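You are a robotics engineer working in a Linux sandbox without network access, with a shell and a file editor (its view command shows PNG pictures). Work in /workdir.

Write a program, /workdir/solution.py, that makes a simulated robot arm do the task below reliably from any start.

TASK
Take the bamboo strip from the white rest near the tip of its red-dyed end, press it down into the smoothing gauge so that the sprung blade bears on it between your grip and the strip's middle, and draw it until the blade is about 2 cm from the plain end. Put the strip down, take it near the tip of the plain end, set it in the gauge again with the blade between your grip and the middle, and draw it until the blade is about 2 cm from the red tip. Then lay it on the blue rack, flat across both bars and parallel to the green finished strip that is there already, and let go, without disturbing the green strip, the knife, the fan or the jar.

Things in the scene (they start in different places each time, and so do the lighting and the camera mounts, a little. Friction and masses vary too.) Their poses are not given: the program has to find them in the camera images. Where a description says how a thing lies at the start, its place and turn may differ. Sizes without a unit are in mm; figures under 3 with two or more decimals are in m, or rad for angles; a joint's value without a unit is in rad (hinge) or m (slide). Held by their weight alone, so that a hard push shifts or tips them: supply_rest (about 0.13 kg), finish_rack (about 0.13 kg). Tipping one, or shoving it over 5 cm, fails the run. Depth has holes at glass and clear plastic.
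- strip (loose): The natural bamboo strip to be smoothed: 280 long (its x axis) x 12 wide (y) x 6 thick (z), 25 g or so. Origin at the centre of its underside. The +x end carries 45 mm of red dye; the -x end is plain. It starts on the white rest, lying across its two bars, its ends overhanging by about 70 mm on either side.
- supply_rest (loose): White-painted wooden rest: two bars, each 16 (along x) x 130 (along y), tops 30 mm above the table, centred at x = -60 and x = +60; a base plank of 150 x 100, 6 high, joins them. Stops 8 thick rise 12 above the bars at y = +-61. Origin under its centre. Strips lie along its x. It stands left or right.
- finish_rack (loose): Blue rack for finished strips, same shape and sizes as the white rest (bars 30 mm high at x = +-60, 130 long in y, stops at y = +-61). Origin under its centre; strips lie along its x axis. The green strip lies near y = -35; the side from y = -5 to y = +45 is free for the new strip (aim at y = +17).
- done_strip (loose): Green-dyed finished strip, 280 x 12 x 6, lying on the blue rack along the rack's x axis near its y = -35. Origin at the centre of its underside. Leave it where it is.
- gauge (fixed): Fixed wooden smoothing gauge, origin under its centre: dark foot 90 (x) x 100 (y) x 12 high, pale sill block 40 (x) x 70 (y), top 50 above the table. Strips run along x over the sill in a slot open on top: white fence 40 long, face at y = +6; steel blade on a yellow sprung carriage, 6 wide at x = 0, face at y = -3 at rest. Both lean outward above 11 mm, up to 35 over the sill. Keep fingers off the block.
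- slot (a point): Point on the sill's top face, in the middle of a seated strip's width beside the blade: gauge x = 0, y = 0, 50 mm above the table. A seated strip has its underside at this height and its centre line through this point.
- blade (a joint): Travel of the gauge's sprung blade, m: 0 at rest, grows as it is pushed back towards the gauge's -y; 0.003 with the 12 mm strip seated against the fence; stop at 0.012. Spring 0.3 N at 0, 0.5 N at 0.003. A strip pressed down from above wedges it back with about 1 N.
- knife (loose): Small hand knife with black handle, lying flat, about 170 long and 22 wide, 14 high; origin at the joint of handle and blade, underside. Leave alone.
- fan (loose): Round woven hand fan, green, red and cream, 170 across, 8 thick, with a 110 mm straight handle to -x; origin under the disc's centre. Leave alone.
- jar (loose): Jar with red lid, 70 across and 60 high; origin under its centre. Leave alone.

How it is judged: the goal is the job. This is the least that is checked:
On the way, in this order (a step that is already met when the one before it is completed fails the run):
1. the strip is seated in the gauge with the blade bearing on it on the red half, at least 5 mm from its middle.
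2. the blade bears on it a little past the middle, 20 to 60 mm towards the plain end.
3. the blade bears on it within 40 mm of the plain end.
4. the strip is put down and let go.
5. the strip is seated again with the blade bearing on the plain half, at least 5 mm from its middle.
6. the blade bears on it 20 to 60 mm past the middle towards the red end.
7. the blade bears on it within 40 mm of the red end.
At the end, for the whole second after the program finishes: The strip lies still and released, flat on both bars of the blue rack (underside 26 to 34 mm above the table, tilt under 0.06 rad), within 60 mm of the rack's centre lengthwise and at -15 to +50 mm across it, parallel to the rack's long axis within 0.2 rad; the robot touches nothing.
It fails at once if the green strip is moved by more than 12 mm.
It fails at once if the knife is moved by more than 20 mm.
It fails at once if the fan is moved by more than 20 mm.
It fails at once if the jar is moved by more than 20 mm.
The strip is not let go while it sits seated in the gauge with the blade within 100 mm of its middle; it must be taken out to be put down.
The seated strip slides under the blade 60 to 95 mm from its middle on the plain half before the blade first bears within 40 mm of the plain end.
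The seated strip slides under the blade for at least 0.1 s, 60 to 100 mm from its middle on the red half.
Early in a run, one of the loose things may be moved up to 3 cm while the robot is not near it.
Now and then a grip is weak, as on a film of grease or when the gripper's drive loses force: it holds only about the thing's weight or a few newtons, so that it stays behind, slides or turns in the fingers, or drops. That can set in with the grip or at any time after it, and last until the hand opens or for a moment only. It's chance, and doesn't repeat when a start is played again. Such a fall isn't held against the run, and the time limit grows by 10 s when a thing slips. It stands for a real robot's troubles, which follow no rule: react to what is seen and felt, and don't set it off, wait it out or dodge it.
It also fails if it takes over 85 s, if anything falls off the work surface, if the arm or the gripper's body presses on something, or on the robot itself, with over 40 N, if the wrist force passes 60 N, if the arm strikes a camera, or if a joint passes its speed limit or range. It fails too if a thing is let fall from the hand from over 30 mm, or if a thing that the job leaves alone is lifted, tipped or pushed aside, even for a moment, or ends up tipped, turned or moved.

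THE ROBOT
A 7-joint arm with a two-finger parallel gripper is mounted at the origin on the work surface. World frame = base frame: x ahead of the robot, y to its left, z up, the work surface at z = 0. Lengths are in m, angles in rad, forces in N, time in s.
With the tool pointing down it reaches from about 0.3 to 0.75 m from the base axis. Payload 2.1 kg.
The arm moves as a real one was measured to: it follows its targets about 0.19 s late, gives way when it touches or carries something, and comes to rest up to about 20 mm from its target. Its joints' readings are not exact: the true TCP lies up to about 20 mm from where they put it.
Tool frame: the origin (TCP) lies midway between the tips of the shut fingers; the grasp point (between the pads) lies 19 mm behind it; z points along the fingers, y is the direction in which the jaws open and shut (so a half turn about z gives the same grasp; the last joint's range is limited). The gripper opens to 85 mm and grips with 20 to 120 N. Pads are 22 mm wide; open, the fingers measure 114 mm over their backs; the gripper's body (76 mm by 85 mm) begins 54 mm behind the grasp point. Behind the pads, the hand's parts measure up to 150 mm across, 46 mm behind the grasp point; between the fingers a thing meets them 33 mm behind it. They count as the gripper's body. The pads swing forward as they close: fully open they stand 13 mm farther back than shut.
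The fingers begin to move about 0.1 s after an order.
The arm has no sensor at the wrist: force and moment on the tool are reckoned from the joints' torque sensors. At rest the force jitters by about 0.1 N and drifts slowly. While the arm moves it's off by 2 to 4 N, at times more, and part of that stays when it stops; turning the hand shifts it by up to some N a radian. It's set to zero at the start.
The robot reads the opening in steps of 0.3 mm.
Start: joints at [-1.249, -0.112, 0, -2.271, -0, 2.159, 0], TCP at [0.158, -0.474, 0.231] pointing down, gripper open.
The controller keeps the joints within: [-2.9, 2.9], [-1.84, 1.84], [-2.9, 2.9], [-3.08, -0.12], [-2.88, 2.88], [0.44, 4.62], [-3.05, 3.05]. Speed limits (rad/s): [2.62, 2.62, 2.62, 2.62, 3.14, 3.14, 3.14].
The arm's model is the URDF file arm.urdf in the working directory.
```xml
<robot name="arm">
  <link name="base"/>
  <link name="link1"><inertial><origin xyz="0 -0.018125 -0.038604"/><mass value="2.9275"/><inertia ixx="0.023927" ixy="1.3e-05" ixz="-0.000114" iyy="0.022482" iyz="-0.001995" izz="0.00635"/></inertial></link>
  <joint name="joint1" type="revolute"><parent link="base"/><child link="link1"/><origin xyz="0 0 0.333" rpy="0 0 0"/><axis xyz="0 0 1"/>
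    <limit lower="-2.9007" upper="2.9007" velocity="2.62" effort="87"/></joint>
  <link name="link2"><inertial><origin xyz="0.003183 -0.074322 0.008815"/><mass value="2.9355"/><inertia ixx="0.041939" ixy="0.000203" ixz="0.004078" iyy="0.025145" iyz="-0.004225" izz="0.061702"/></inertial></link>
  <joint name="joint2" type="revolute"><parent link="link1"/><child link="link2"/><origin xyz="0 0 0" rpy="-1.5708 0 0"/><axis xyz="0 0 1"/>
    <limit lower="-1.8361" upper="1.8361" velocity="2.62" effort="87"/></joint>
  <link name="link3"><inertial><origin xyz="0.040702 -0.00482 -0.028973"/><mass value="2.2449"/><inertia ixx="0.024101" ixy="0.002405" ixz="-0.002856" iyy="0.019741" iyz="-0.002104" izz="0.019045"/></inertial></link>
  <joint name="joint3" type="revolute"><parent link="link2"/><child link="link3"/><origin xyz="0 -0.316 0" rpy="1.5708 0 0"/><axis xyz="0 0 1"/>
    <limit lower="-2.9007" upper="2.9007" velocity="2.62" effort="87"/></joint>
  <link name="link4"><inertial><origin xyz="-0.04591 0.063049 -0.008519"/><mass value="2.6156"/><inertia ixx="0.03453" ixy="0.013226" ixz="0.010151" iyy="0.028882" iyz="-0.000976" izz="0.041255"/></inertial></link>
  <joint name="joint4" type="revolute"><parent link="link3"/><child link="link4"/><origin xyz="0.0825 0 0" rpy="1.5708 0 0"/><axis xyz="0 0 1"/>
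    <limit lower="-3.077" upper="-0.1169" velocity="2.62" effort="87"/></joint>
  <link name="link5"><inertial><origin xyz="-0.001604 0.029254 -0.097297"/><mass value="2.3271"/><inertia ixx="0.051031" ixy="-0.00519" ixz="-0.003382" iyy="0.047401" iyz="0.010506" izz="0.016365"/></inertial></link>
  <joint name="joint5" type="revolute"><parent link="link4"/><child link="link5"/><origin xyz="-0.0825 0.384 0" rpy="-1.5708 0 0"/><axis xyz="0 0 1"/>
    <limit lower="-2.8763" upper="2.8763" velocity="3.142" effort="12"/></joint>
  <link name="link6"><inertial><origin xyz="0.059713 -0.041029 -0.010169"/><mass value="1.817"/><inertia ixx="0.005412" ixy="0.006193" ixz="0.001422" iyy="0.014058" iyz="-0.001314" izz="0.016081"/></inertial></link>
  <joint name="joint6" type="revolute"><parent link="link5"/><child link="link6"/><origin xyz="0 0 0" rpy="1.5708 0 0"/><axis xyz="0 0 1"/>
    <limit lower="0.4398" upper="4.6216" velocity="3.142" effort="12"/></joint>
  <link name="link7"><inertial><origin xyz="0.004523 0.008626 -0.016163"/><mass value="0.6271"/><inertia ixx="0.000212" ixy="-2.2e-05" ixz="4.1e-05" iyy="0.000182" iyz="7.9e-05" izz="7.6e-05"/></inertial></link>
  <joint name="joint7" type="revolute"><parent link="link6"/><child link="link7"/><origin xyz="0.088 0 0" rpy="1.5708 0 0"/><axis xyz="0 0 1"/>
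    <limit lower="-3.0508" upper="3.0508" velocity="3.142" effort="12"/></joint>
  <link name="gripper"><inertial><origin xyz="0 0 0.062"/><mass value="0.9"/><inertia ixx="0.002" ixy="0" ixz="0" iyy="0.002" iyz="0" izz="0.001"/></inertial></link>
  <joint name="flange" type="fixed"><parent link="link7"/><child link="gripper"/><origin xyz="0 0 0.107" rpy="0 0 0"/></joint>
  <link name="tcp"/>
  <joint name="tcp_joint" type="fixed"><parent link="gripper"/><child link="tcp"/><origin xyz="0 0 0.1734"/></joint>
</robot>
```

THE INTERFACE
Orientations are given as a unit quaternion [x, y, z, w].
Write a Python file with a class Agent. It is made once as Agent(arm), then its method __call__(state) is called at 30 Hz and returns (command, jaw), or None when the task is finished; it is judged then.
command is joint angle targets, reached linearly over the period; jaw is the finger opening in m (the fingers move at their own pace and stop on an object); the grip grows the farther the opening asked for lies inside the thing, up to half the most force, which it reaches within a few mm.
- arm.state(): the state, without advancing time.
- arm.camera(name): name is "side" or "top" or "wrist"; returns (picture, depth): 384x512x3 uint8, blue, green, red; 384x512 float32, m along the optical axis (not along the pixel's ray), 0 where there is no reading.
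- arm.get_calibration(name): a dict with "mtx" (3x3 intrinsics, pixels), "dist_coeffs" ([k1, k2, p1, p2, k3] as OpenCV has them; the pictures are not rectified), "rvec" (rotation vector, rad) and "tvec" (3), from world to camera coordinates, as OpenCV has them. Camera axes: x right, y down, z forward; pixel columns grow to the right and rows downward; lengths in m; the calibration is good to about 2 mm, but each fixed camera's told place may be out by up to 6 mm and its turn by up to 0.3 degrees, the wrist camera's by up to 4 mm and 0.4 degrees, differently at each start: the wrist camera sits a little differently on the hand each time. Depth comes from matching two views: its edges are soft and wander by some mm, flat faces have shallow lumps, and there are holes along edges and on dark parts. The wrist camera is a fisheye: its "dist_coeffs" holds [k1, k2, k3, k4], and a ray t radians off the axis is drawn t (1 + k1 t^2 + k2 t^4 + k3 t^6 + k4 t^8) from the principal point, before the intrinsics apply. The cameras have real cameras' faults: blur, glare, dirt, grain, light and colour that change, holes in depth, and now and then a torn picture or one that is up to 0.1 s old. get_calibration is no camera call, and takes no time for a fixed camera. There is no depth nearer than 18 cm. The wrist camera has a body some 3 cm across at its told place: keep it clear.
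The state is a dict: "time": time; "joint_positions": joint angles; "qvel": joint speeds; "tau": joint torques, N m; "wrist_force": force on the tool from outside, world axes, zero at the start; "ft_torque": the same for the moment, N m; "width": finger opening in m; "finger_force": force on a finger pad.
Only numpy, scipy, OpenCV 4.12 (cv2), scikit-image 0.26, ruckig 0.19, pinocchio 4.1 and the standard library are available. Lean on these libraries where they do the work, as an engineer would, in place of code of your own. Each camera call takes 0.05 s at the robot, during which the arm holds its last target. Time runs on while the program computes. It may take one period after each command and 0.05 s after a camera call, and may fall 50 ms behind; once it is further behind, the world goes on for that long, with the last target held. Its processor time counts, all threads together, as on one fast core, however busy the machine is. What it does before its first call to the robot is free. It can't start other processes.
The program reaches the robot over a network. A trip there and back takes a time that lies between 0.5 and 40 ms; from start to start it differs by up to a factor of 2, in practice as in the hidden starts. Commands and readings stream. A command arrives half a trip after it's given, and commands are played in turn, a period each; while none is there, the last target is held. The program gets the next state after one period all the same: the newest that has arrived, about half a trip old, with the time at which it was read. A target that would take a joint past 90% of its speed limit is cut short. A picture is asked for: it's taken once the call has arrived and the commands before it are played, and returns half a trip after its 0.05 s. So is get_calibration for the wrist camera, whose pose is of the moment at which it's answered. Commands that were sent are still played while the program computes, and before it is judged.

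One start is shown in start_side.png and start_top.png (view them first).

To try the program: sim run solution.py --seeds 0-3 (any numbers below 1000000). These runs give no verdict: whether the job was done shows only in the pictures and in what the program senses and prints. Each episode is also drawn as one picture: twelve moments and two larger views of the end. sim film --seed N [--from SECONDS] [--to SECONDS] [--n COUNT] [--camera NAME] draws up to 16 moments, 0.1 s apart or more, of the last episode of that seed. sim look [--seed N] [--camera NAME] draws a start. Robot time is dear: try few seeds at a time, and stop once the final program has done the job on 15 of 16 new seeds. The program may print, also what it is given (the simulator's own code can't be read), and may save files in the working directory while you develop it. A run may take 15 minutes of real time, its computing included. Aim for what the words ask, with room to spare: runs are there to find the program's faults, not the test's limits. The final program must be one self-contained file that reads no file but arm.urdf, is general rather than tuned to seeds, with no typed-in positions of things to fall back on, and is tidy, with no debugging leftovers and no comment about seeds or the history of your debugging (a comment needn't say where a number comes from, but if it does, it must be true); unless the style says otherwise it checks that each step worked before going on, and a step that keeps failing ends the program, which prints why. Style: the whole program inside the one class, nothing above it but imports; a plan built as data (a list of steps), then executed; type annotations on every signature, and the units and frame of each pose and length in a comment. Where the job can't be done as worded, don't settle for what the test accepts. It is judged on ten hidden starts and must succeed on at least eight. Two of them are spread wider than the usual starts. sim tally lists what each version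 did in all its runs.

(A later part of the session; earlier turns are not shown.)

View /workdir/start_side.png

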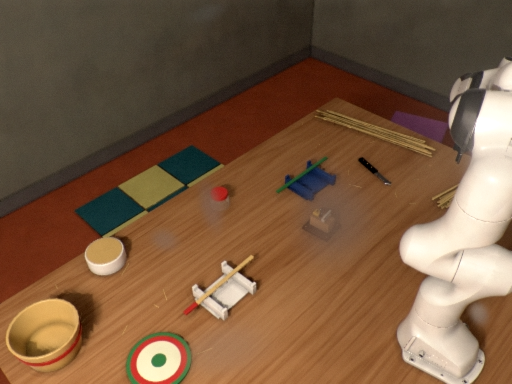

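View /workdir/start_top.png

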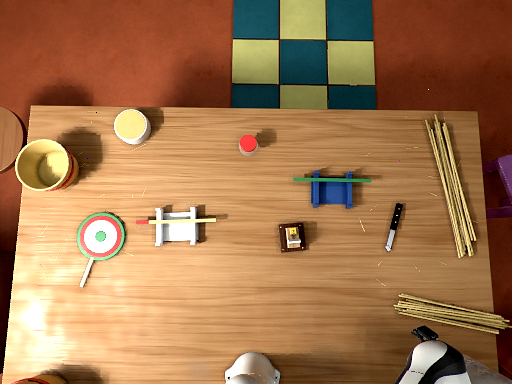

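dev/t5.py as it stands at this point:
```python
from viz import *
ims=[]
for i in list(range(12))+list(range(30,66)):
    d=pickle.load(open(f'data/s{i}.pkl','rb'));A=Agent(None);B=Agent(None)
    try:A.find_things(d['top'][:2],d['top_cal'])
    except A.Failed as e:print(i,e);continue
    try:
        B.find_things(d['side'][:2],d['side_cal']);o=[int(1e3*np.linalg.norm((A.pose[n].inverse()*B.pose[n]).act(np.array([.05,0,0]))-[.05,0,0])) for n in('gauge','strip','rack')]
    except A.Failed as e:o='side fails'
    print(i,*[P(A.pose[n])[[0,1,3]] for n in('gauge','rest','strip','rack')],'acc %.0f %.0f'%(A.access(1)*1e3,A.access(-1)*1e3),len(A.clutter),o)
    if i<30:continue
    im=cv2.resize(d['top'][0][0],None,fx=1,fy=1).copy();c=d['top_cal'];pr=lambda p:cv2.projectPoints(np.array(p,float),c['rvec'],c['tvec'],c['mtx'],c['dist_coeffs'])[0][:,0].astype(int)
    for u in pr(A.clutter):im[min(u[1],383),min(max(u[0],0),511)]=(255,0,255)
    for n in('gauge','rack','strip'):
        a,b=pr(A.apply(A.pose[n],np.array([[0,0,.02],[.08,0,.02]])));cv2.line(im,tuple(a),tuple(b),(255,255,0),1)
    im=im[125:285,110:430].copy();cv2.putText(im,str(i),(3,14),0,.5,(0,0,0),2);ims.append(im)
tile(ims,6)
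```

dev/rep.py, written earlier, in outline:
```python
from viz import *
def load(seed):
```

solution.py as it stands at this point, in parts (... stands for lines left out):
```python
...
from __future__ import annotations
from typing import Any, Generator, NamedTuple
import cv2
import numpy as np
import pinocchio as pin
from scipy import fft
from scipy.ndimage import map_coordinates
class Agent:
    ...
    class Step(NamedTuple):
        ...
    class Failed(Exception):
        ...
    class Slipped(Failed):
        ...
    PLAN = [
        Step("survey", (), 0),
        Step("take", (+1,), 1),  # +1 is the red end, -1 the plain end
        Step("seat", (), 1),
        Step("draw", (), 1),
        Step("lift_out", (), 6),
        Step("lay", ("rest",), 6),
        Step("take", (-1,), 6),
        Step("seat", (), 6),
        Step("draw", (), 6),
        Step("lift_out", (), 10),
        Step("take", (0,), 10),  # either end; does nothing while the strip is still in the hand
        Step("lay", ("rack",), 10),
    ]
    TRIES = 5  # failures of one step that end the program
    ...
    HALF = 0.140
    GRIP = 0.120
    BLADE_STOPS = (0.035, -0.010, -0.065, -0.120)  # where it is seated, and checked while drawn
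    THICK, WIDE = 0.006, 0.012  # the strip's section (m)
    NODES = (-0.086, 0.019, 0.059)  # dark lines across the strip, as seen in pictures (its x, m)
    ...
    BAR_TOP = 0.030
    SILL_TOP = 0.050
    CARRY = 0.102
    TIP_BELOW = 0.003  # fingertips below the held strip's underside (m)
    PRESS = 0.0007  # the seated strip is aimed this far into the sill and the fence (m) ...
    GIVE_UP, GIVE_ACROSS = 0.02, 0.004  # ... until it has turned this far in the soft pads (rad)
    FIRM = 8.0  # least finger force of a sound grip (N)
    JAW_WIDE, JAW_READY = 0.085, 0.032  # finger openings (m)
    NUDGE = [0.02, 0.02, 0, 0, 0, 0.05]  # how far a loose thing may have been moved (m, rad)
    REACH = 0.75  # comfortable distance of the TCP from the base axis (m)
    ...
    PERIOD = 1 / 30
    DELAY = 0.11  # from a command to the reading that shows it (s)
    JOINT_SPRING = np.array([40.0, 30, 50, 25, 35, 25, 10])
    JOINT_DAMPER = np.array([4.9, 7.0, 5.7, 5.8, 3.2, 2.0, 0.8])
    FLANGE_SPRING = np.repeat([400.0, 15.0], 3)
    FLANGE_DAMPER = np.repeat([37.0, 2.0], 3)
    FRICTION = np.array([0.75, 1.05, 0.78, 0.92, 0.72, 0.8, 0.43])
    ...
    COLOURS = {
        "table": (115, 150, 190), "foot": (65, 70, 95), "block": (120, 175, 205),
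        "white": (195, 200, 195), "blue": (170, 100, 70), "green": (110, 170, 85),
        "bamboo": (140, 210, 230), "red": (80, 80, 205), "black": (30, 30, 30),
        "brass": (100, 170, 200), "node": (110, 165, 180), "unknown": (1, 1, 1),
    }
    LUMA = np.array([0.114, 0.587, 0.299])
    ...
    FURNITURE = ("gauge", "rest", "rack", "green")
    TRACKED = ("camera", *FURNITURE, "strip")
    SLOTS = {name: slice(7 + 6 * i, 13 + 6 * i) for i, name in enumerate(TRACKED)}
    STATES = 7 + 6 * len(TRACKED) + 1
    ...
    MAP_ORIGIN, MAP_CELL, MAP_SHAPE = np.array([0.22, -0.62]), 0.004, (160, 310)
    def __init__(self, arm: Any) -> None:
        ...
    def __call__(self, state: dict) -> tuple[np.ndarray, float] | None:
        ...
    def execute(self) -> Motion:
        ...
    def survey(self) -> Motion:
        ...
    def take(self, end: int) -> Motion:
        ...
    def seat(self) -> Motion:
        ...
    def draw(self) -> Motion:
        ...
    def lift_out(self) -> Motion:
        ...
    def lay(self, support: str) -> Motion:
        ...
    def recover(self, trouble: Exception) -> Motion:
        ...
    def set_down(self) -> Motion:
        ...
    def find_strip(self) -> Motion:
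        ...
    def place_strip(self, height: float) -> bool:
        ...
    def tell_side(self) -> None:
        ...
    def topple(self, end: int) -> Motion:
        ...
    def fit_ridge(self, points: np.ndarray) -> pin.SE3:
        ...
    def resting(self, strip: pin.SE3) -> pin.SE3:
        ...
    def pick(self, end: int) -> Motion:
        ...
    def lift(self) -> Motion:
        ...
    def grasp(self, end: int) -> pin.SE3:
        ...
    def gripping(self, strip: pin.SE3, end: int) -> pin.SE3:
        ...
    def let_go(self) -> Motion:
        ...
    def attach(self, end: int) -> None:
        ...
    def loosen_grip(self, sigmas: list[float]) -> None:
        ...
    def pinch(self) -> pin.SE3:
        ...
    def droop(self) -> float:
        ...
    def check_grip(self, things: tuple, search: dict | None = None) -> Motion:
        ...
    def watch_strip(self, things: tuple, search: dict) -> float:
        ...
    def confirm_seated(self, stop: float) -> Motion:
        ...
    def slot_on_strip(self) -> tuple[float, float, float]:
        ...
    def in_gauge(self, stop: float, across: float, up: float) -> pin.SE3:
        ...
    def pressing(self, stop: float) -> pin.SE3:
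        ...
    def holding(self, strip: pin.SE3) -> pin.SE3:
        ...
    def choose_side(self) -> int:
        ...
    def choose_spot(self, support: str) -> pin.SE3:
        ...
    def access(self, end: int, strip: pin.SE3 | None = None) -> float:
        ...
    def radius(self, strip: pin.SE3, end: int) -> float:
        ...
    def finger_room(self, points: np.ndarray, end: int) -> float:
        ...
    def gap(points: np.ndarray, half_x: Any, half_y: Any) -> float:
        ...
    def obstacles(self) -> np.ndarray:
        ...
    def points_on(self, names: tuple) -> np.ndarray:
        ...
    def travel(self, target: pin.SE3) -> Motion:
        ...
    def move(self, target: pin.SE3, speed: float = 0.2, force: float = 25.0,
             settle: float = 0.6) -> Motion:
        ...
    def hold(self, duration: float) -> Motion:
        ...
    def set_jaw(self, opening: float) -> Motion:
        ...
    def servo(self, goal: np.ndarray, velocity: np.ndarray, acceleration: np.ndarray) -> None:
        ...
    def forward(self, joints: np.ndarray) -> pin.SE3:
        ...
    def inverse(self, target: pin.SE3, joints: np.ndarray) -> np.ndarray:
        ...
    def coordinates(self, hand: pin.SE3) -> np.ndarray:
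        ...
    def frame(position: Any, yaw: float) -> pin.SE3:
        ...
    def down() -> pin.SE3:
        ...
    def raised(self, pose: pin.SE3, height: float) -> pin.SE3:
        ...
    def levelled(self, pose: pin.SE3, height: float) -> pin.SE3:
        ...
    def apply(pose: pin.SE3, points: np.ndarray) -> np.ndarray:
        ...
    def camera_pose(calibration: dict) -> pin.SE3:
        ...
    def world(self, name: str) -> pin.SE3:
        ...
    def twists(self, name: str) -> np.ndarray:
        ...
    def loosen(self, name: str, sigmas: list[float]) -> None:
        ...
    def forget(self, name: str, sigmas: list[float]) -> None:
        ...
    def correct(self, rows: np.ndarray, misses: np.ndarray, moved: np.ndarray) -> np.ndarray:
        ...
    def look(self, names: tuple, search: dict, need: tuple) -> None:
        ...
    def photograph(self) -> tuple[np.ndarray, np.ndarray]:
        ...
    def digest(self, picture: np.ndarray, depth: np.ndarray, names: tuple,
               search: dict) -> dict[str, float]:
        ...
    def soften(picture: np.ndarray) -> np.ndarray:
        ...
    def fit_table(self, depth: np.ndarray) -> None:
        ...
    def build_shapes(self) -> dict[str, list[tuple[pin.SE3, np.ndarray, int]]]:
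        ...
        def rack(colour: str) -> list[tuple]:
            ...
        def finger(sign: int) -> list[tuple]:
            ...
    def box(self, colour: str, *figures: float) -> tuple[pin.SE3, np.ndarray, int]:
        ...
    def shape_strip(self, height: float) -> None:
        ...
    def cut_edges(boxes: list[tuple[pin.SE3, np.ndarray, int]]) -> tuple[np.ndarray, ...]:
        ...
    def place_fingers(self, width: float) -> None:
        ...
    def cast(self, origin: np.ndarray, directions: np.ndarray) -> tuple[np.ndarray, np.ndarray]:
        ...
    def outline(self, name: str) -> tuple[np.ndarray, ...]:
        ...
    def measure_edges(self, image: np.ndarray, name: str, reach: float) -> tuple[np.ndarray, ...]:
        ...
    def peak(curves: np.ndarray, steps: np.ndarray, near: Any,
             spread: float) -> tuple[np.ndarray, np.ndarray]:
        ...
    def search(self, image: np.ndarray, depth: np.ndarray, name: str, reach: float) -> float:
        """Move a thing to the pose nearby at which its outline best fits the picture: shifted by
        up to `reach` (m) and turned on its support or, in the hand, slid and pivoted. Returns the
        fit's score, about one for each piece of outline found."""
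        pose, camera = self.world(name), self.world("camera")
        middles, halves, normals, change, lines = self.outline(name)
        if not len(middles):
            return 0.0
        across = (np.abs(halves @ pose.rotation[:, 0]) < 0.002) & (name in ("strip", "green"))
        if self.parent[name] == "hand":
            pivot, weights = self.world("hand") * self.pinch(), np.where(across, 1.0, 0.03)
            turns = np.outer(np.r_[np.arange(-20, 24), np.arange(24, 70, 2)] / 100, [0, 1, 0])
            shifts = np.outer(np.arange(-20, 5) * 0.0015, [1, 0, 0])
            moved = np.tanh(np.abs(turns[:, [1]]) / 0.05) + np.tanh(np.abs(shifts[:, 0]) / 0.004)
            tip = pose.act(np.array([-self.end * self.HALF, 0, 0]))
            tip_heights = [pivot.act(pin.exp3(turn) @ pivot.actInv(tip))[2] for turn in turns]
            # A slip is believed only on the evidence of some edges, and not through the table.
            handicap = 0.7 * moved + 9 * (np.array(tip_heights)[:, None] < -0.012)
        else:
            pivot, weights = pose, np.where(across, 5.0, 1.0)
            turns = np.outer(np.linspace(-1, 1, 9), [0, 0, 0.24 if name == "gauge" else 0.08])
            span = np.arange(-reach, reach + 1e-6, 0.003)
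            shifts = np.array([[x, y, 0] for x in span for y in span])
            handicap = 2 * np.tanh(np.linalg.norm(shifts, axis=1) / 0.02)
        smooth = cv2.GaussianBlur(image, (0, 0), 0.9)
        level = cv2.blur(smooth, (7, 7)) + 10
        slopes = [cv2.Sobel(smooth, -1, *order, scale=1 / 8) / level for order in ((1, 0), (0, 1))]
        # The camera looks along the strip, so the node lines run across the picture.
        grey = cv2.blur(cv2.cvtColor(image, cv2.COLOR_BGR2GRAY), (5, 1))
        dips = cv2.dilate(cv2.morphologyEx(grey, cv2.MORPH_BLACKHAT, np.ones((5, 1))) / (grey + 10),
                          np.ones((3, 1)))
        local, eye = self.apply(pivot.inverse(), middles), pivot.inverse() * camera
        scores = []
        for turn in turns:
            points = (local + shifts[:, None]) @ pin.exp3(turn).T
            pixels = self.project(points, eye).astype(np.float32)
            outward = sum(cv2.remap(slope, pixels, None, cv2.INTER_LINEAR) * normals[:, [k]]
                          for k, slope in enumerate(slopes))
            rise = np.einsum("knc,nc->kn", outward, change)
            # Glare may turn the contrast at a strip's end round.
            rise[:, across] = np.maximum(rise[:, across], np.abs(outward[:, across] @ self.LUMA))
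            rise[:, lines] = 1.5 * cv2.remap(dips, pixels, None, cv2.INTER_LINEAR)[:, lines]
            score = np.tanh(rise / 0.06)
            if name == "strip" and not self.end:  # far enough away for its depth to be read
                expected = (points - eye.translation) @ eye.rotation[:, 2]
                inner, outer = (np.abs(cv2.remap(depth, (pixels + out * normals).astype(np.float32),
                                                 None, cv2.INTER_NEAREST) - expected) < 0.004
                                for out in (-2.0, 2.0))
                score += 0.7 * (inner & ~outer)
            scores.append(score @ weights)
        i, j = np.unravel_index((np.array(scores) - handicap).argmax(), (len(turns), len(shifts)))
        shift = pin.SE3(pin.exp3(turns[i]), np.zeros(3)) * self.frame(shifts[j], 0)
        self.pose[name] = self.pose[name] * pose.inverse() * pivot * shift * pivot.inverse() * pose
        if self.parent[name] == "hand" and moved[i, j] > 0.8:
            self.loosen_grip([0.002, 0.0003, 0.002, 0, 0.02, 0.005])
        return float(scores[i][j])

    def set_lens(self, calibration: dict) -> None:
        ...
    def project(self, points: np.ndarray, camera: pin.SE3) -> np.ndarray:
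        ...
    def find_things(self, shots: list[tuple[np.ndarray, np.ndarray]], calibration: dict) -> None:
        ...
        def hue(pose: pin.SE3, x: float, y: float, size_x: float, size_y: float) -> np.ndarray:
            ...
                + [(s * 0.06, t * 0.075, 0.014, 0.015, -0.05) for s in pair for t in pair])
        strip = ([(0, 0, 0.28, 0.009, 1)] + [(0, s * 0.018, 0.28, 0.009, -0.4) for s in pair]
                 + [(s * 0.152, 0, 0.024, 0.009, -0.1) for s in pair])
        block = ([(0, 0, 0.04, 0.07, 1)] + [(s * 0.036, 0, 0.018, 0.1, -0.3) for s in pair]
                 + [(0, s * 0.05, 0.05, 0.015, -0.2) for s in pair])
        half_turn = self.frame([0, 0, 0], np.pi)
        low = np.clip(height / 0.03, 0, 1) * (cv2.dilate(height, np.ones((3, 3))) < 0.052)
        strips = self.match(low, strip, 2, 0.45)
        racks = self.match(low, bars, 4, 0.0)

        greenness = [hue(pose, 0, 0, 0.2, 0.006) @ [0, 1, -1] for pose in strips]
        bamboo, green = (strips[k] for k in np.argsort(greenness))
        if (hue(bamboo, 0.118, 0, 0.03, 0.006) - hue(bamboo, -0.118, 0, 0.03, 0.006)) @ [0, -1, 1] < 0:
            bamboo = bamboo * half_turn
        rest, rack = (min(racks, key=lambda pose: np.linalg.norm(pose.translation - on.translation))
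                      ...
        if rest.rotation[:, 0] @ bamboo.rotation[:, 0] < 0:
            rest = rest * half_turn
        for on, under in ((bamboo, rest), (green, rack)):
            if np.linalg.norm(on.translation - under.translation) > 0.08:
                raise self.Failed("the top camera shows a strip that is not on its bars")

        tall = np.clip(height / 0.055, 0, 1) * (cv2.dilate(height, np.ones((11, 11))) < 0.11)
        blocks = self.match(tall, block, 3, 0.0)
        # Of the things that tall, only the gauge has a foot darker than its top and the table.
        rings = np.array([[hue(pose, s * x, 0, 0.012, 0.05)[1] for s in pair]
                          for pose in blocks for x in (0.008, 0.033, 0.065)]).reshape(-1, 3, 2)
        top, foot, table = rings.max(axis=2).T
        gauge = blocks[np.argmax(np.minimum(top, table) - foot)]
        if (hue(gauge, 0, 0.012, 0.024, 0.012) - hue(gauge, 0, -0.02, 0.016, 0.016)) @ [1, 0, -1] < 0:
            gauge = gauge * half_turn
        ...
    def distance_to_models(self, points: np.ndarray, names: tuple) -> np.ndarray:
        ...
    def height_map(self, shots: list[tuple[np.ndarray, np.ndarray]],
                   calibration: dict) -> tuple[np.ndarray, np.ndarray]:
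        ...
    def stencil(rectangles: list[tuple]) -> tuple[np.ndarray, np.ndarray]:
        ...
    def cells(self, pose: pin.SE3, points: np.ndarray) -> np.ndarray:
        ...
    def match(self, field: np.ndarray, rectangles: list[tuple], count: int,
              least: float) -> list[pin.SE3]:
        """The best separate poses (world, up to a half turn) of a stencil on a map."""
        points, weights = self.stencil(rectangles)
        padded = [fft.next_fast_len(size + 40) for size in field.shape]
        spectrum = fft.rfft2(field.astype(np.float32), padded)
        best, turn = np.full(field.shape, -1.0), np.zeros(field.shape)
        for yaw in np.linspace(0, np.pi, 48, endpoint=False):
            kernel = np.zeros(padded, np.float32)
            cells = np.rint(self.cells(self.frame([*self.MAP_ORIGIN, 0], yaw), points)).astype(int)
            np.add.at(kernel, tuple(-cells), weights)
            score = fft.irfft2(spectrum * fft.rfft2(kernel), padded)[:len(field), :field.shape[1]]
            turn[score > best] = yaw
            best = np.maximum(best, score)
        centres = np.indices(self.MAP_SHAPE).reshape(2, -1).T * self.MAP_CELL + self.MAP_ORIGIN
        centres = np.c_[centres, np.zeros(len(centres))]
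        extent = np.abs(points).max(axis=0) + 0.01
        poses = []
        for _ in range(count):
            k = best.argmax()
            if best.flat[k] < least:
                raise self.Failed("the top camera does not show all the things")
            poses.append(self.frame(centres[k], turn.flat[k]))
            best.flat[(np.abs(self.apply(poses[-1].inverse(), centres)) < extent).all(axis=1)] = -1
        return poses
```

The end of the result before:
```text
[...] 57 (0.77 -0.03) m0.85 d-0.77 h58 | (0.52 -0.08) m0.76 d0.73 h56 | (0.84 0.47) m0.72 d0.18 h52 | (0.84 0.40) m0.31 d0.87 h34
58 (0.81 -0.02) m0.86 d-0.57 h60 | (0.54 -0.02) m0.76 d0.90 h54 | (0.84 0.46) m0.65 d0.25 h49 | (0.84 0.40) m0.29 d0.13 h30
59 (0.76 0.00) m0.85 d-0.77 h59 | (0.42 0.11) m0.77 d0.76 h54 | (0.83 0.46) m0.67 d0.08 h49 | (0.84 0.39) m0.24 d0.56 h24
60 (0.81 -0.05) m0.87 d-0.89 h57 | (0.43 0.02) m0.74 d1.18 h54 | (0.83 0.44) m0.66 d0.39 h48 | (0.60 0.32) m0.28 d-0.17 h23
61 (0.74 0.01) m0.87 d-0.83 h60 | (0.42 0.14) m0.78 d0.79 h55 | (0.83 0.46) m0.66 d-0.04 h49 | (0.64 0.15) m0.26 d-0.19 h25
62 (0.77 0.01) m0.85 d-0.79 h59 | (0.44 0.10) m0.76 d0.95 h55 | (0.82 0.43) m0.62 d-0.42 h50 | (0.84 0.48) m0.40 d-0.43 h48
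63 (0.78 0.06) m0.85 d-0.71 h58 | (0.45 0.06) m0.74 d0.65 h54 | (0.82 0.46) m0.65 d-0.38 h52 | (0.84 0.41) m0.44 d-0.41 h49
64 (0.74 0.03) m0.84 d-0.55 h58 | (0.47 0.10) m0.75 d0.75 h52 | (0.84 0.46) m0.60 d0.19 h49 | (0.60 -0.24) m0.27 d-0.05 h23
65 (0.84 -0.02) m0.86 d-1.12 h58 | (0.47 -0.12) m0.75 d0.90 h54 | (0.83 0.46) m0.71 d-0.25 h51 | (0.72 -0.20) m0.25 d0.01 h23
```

```bash
cd /workdir && python3 - <<'E'
exec(open('dev/ed.py').read())
rep('''        blocks = self.match(tall, block, 3, 0.0)
''','''        blocks = [pose for pose in self.match(tall, block, 1, 0.5)
                  if np.linalg.norm(pose.translation) < self.REACH + 0.1]
        if not blocks:
            raise self.Failed("the top camera shows no gauge within reach")
''')
rep("strips = self.match(low, strip, 2, 0.45)","strips = self.match(low, strip, 2, 0.45)[:2]")
rep("self.match(low, bars, 4, 0.0)","self.match(low, bars, 2, 0.0)")
rep('''        """The best separate poses (world, up to a half turn) of a stencil on a map."""''','''        """The best separate poses (world, up to a half turn) of a stencil on a map, best first.
        Fails unless `count` of them score `least` or more."""''')
between('''        for _ in range(count):
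            k = best.argmax()''','''            poses.append(self.frame(centres[k]''','''        while len(poses) < 4 and best.max() >= least:
            k = best.argmax()
''')
rep('''extent).all(axis=1)] = -1
''','''extent).all(axis=1)] = -1
        if len(poses) < count:
            raise self.Failed("the top camera does not show all the things")
''')
save()
E
python3 dev/t5.py | cut -c1-130 | awk '{print $1,$2,$3,$4,$5,$6}' | column -c 200; python3 dev/rep.py 0 | tail -12
```

```text
23  42.7 seat     cpu0.17 ga1.00 st0.88 | err 1.4 4.4 | tip 19.9 y -0.1 z -4.2 droop 0.003 yaw 0.000 | slot [34.9  0.4 53.3]
24  43.8 seat     cpu0.05 ga0.95 st0.85 | err 0.6 1.3 | tip 20.0 y 0.0 z -4.2 droop 0.002 yaw 0.001 | slot [34.9  0.2 21.3]
25  44.8 seat     cpu0.05 ga1.00 st0.97 | err 1.2 3.4 | tip 19.7 y 0.0 z -4.1 droop -0.014 yaw -0.005 | slot [35.6 -0.   0.9]
26  46.2 draw     cpu0.10 ga0.86 st0.98 | err 0.6 1.0 | tip 19.1 y 0.0 z -4.2 droop -0.018 yaw -0.005 | slot [-9.3 -0.1  0.6]
27  47.9 draw     cpu0.08 ga0.86 st0.97 | err 0.4 1.9 | tip 19.3 y -0.1 z -4.2 droop -0.018 yaw -0.004 | slot [-65.9   0.1   0.4]
28  49.5 draw     cpu0.10 ga0.88 st0.93 | err 1.1 1.6 | tip 19.1 y -0.1 z -4.1 droop -0.010 yaw -0.000 | slot [-120.2    0.2   -0.8]
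29  51.0 lift_out cpu0.10 st0.89 | err 0.8 0.7 | tip 19.3 y -0.0 z -4.1 droop 0.005 yaw -0.000
30  53.2 lay      cpu0.28 ra0.73 gr0.86 st0.96 | err 1.2 3.8 | tip 19.5 y -0.0 z -4.4 droop 0.003 yaw 0.001
31  54.4 lay      cpu0.07 ra0.90 gr0.93 st0.94 | err 0.6 1.2 | tip 19.7 y 0.0 z -4.5 droop 0.003 yaw 0.001
32  56.9 lay      cpu0.07 ra0.81 gr0.93 st0.98 | err 0.7 1.4 | cam [-1.4  2.7  2.2] strip [ 586.9  228.    30.  1386.1]
33  60.5 touch    cpu0.01  | err 1.3 3.2 | cam [-1.4  2.7  2.3] strip [ 586.9  228.    30.  1386.1]
[(0.7, 'take'), (8.2, 'seat'), (12.5, 'draw'), (17.2, 'lift_out'), (18.7, 'lay'), (25.2, 'take'), (31.1, 'recover'), (31.4, 'set_down'), (33.4, 'take'), (33.4, 'find_strip'), (34.5, 'FIND'), (40.5, 'seat'), (44.8, 'draw'), (49.5, 'lift_out'), (51.0, 'take'), (51.0, 'lay')]
bash: column: command not found
```

```bash
cd /workdir && python3 dev/t5.py | grep -E "^53|camera"; cat > dev/v3.py <<'E'
from rep import *
ims=[]
for a in sys.argv[1:]:
    sd,i=a.split(':');R,A=load(sd);L=R['looks'][int(i)];put(A,L['pre']);A.place_fingers(2*A.pose['left'].translation[1])
    raw=cv2.resize(L['pic'][10:260,195:305],None,fx=4,fy=4,interpolation=cv2.INTER_CUBIC);ims.append(raw)
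    A.digest(L['pic'],L['depth'].astype(np.float32),L['names'],L['search']);print(a,A.droop())
    ims.append(overlay(A,L['pic'],('strip',),(195,10,305,260),z=4))
tile(ims,len(ims))
E
python3 dev/v3.py 0:29 0:30
```

View /workdir/m.png

```text
53 [0.452 0.012 1.636] [0.588 0.212 1.767] [0.6   0.22  1.833] [ 0.704 -0.096  1.505] acc 40 30 1970 [22, 4, 3]
0:29 0.0052281326724676275
0:30 0.003004582534755347
```

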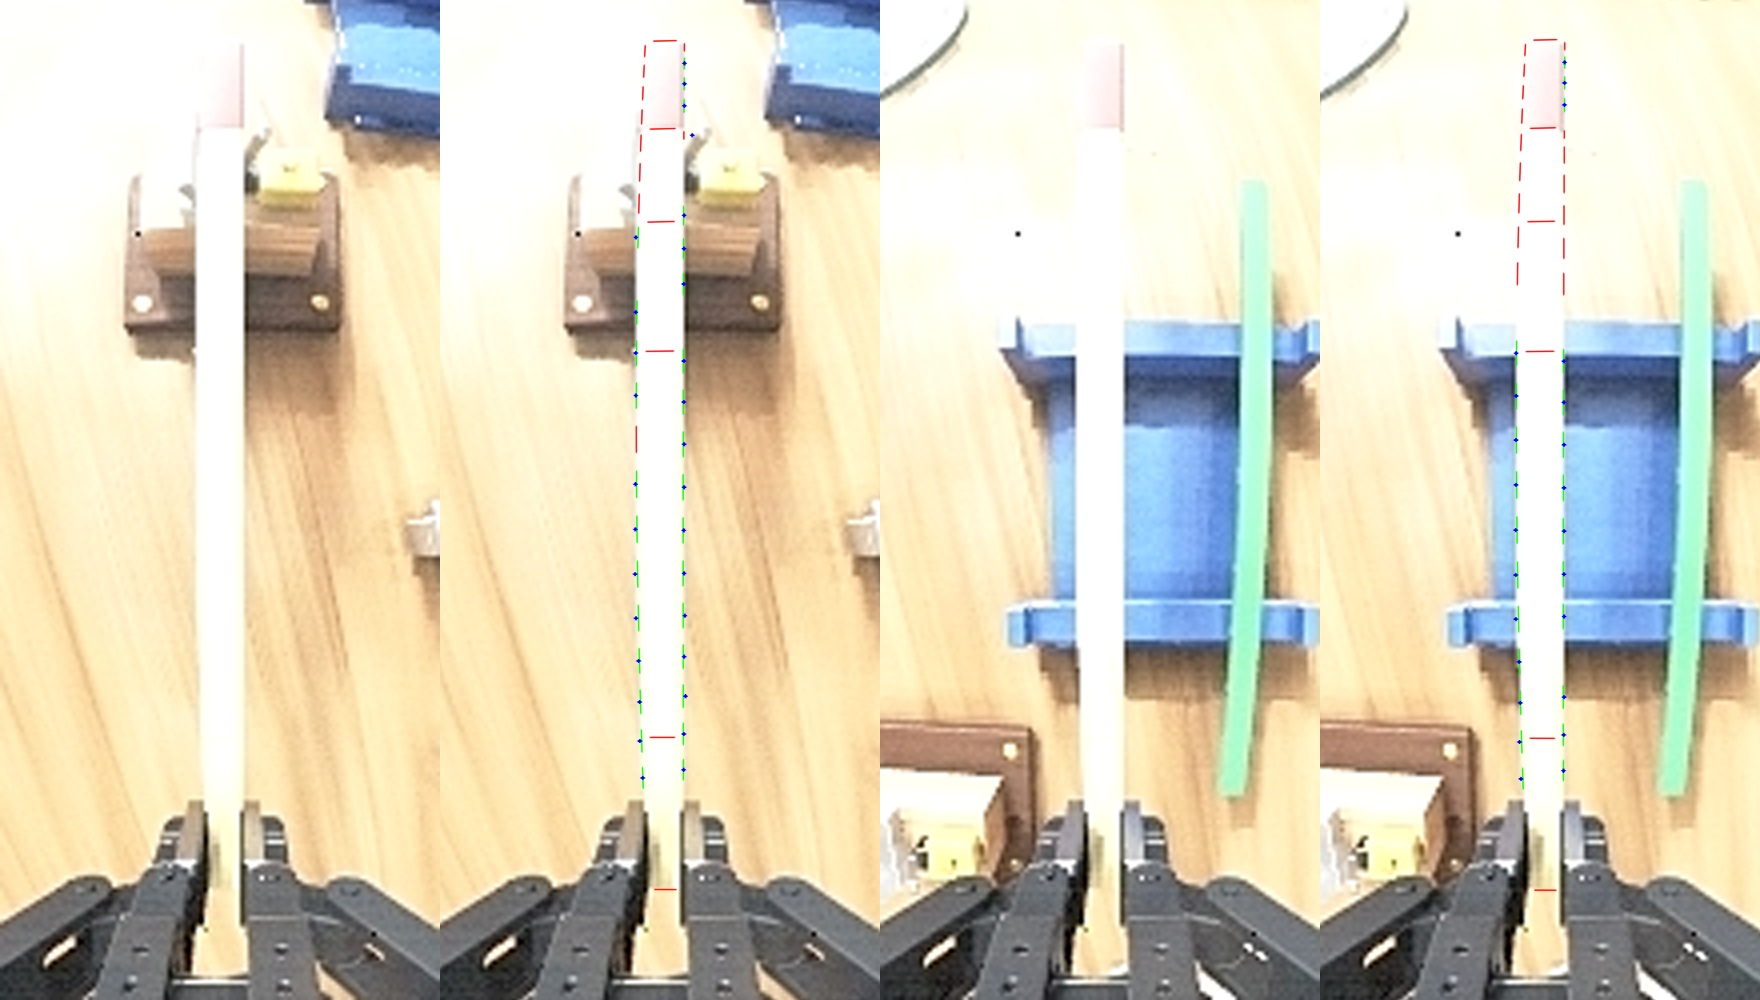

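```bash
cd /workdir && python3 - <<'E'
exec(open('dev/ed.py').read())
rep('''            # Glare may turn the contrast at a strip's end round.
            rise[:, across] = np.maximum(rise[:, across], np.abs(outward[:, across] @ self.LUMA))
''','''            # Glare may turn the faint contrast at the plain end round.
            rise[:, plain] = np.maximum(rise[:, plain], np.abs(outward[:, plain] @ self.LUMA))
''')
rep('''        if self.parent[name] == "hand":
            pivot, weights''','''        plain = across & (self.apply(pose.inverse(), middles)[:, 0] < -0.13) & (name == "strip")
        if self.parent[name] == "hand":
            pivot, weights''')
save()
E
OMP_NUM_THREADS=1 python3 dev/bench.py 0 1 2 6 8 11 13 23 24 25
```

```text
0 held 42 missed droop 4 slide 8 | free 6 missed 0 | minshare 0.68
   22/109 22/107 22/103 22/103 22/79 22/85 22/77 22/77 22/101 22/106 22/105 20/-168 10/-171 10/-170 11/13 12/14 12/14 12/13 12/38 12/31 13/28
   []
1 held 40 missed droop 1 slide 0 | free 4 missed 0 | minshare 0.93
   20/3 20/3 20/3 20/-14 20/-16 20/-26 20/-28 20/-1 20/-0 20/-1 20/7 20/7 20/7 20/-7 20/-14 20/-14 20/-14 20/8 20/8 20/7
   []
2 held 44 missed droop 1 slide 0 | free 6 missed 0 | minshare 0.74
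   20/10 20/9 20/8 20/-12 20/-9 20/-14 20/-15 20/4 20/4 20/3 20/5 21/153 20/9 20/11 20/11 20/-15 20/-14 20/-11 20/-11 20/4 20/3 20/2
   []
6 held 40 missed droop 1 slide 1 | free 4 missed 0 | minshare 0.86
   19/5 19/5 19/5 19/-11 19/-14 19/-18 19/-21 19/2 19/1 19/1 20/8 20/9 20/6 20/-18 20/-8 20/-12 20/-15 20/8 20/6 20/5
   []
8 held 42 missed droop 5 slide 1 | free 4 missed 1 | minshare 0.59
   20/7 20/9 20/7 20/-11 20/-13 20/-17 20/-27 20/6 20/5 20/5 16/-162 16/-161 16/-161 19/-19 19/-26 19/-38 19/-55 19/-65 19/-53 20/2 20/-2
   ['look 15 perturbed miss [ 3. -0. -0.] share 0.65']
11 held 40 missed droop 2 slide 0 | free 4 missed 0 | minshare 0.79
   20/5 19/7 19/6 19/-14 19/-18 19/-30 19/-36 19/4 19/2 19/2 19/8 19/6 20/1 19/-18 19/-20 19/-24 19/-27 20/-14 19/4 19/5
   []
13 held 40 missed droop 0 slide 0 | free 4 missed 0 | minshare 0.83
   20/6 19/5 19/4 19/-17 19/-12 19/-18 19/-20 19/-1 20/-0 20/-1 20/9 21/9 21/7 21/-12 21/-10 21/-18 21/-14 21/9 21/9 21/9
   []
23 held 58 missed droop 5 slide 4 | free 6 missed 0 | minshare 0.80
   20/8 20/8 20/5 20/-10 20/-17 20/-18 20/-18 20/3 20/4 20/3 21/6 20/9 20/9 20/-10 20/-18 20/-20 20/-16 21/5 20/390 21/390 21/390 21/390 21/-1 21/-2 21/-4 21/-5 21/-6 21/-6 21/-6
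   []
24 held 42 missed droop 12 slide 5 | free 12 missed 2 | minshare 0.67
   20/0 20/2 20/3 20/-11 20/-19 20/-21 20/-22 20/-1 20/2 20/2 20/1 21/3 19/2 19/3 19/2 20/-1 21/1 21/2 21/-1 21/-9 21/-25
   ['look 15 perturbed miss [6. 9. 0.] share 0.52', 'look 30 perturbed miss [  0. -29.  -0.] share 0.72']
25 held 44 missed droop 3 slide 0 | free 8 missed 0 | minshare 0.86
   20/2 20/5 20/5 20/-10 20/-16 20/-16 20/-18 20/208 19/398 20/20 20/20 20/18 21/4 21/1 21/-0 21/-15 21/-24 21/-33 21/-33 21/4 21/-2 21/3
   []
```

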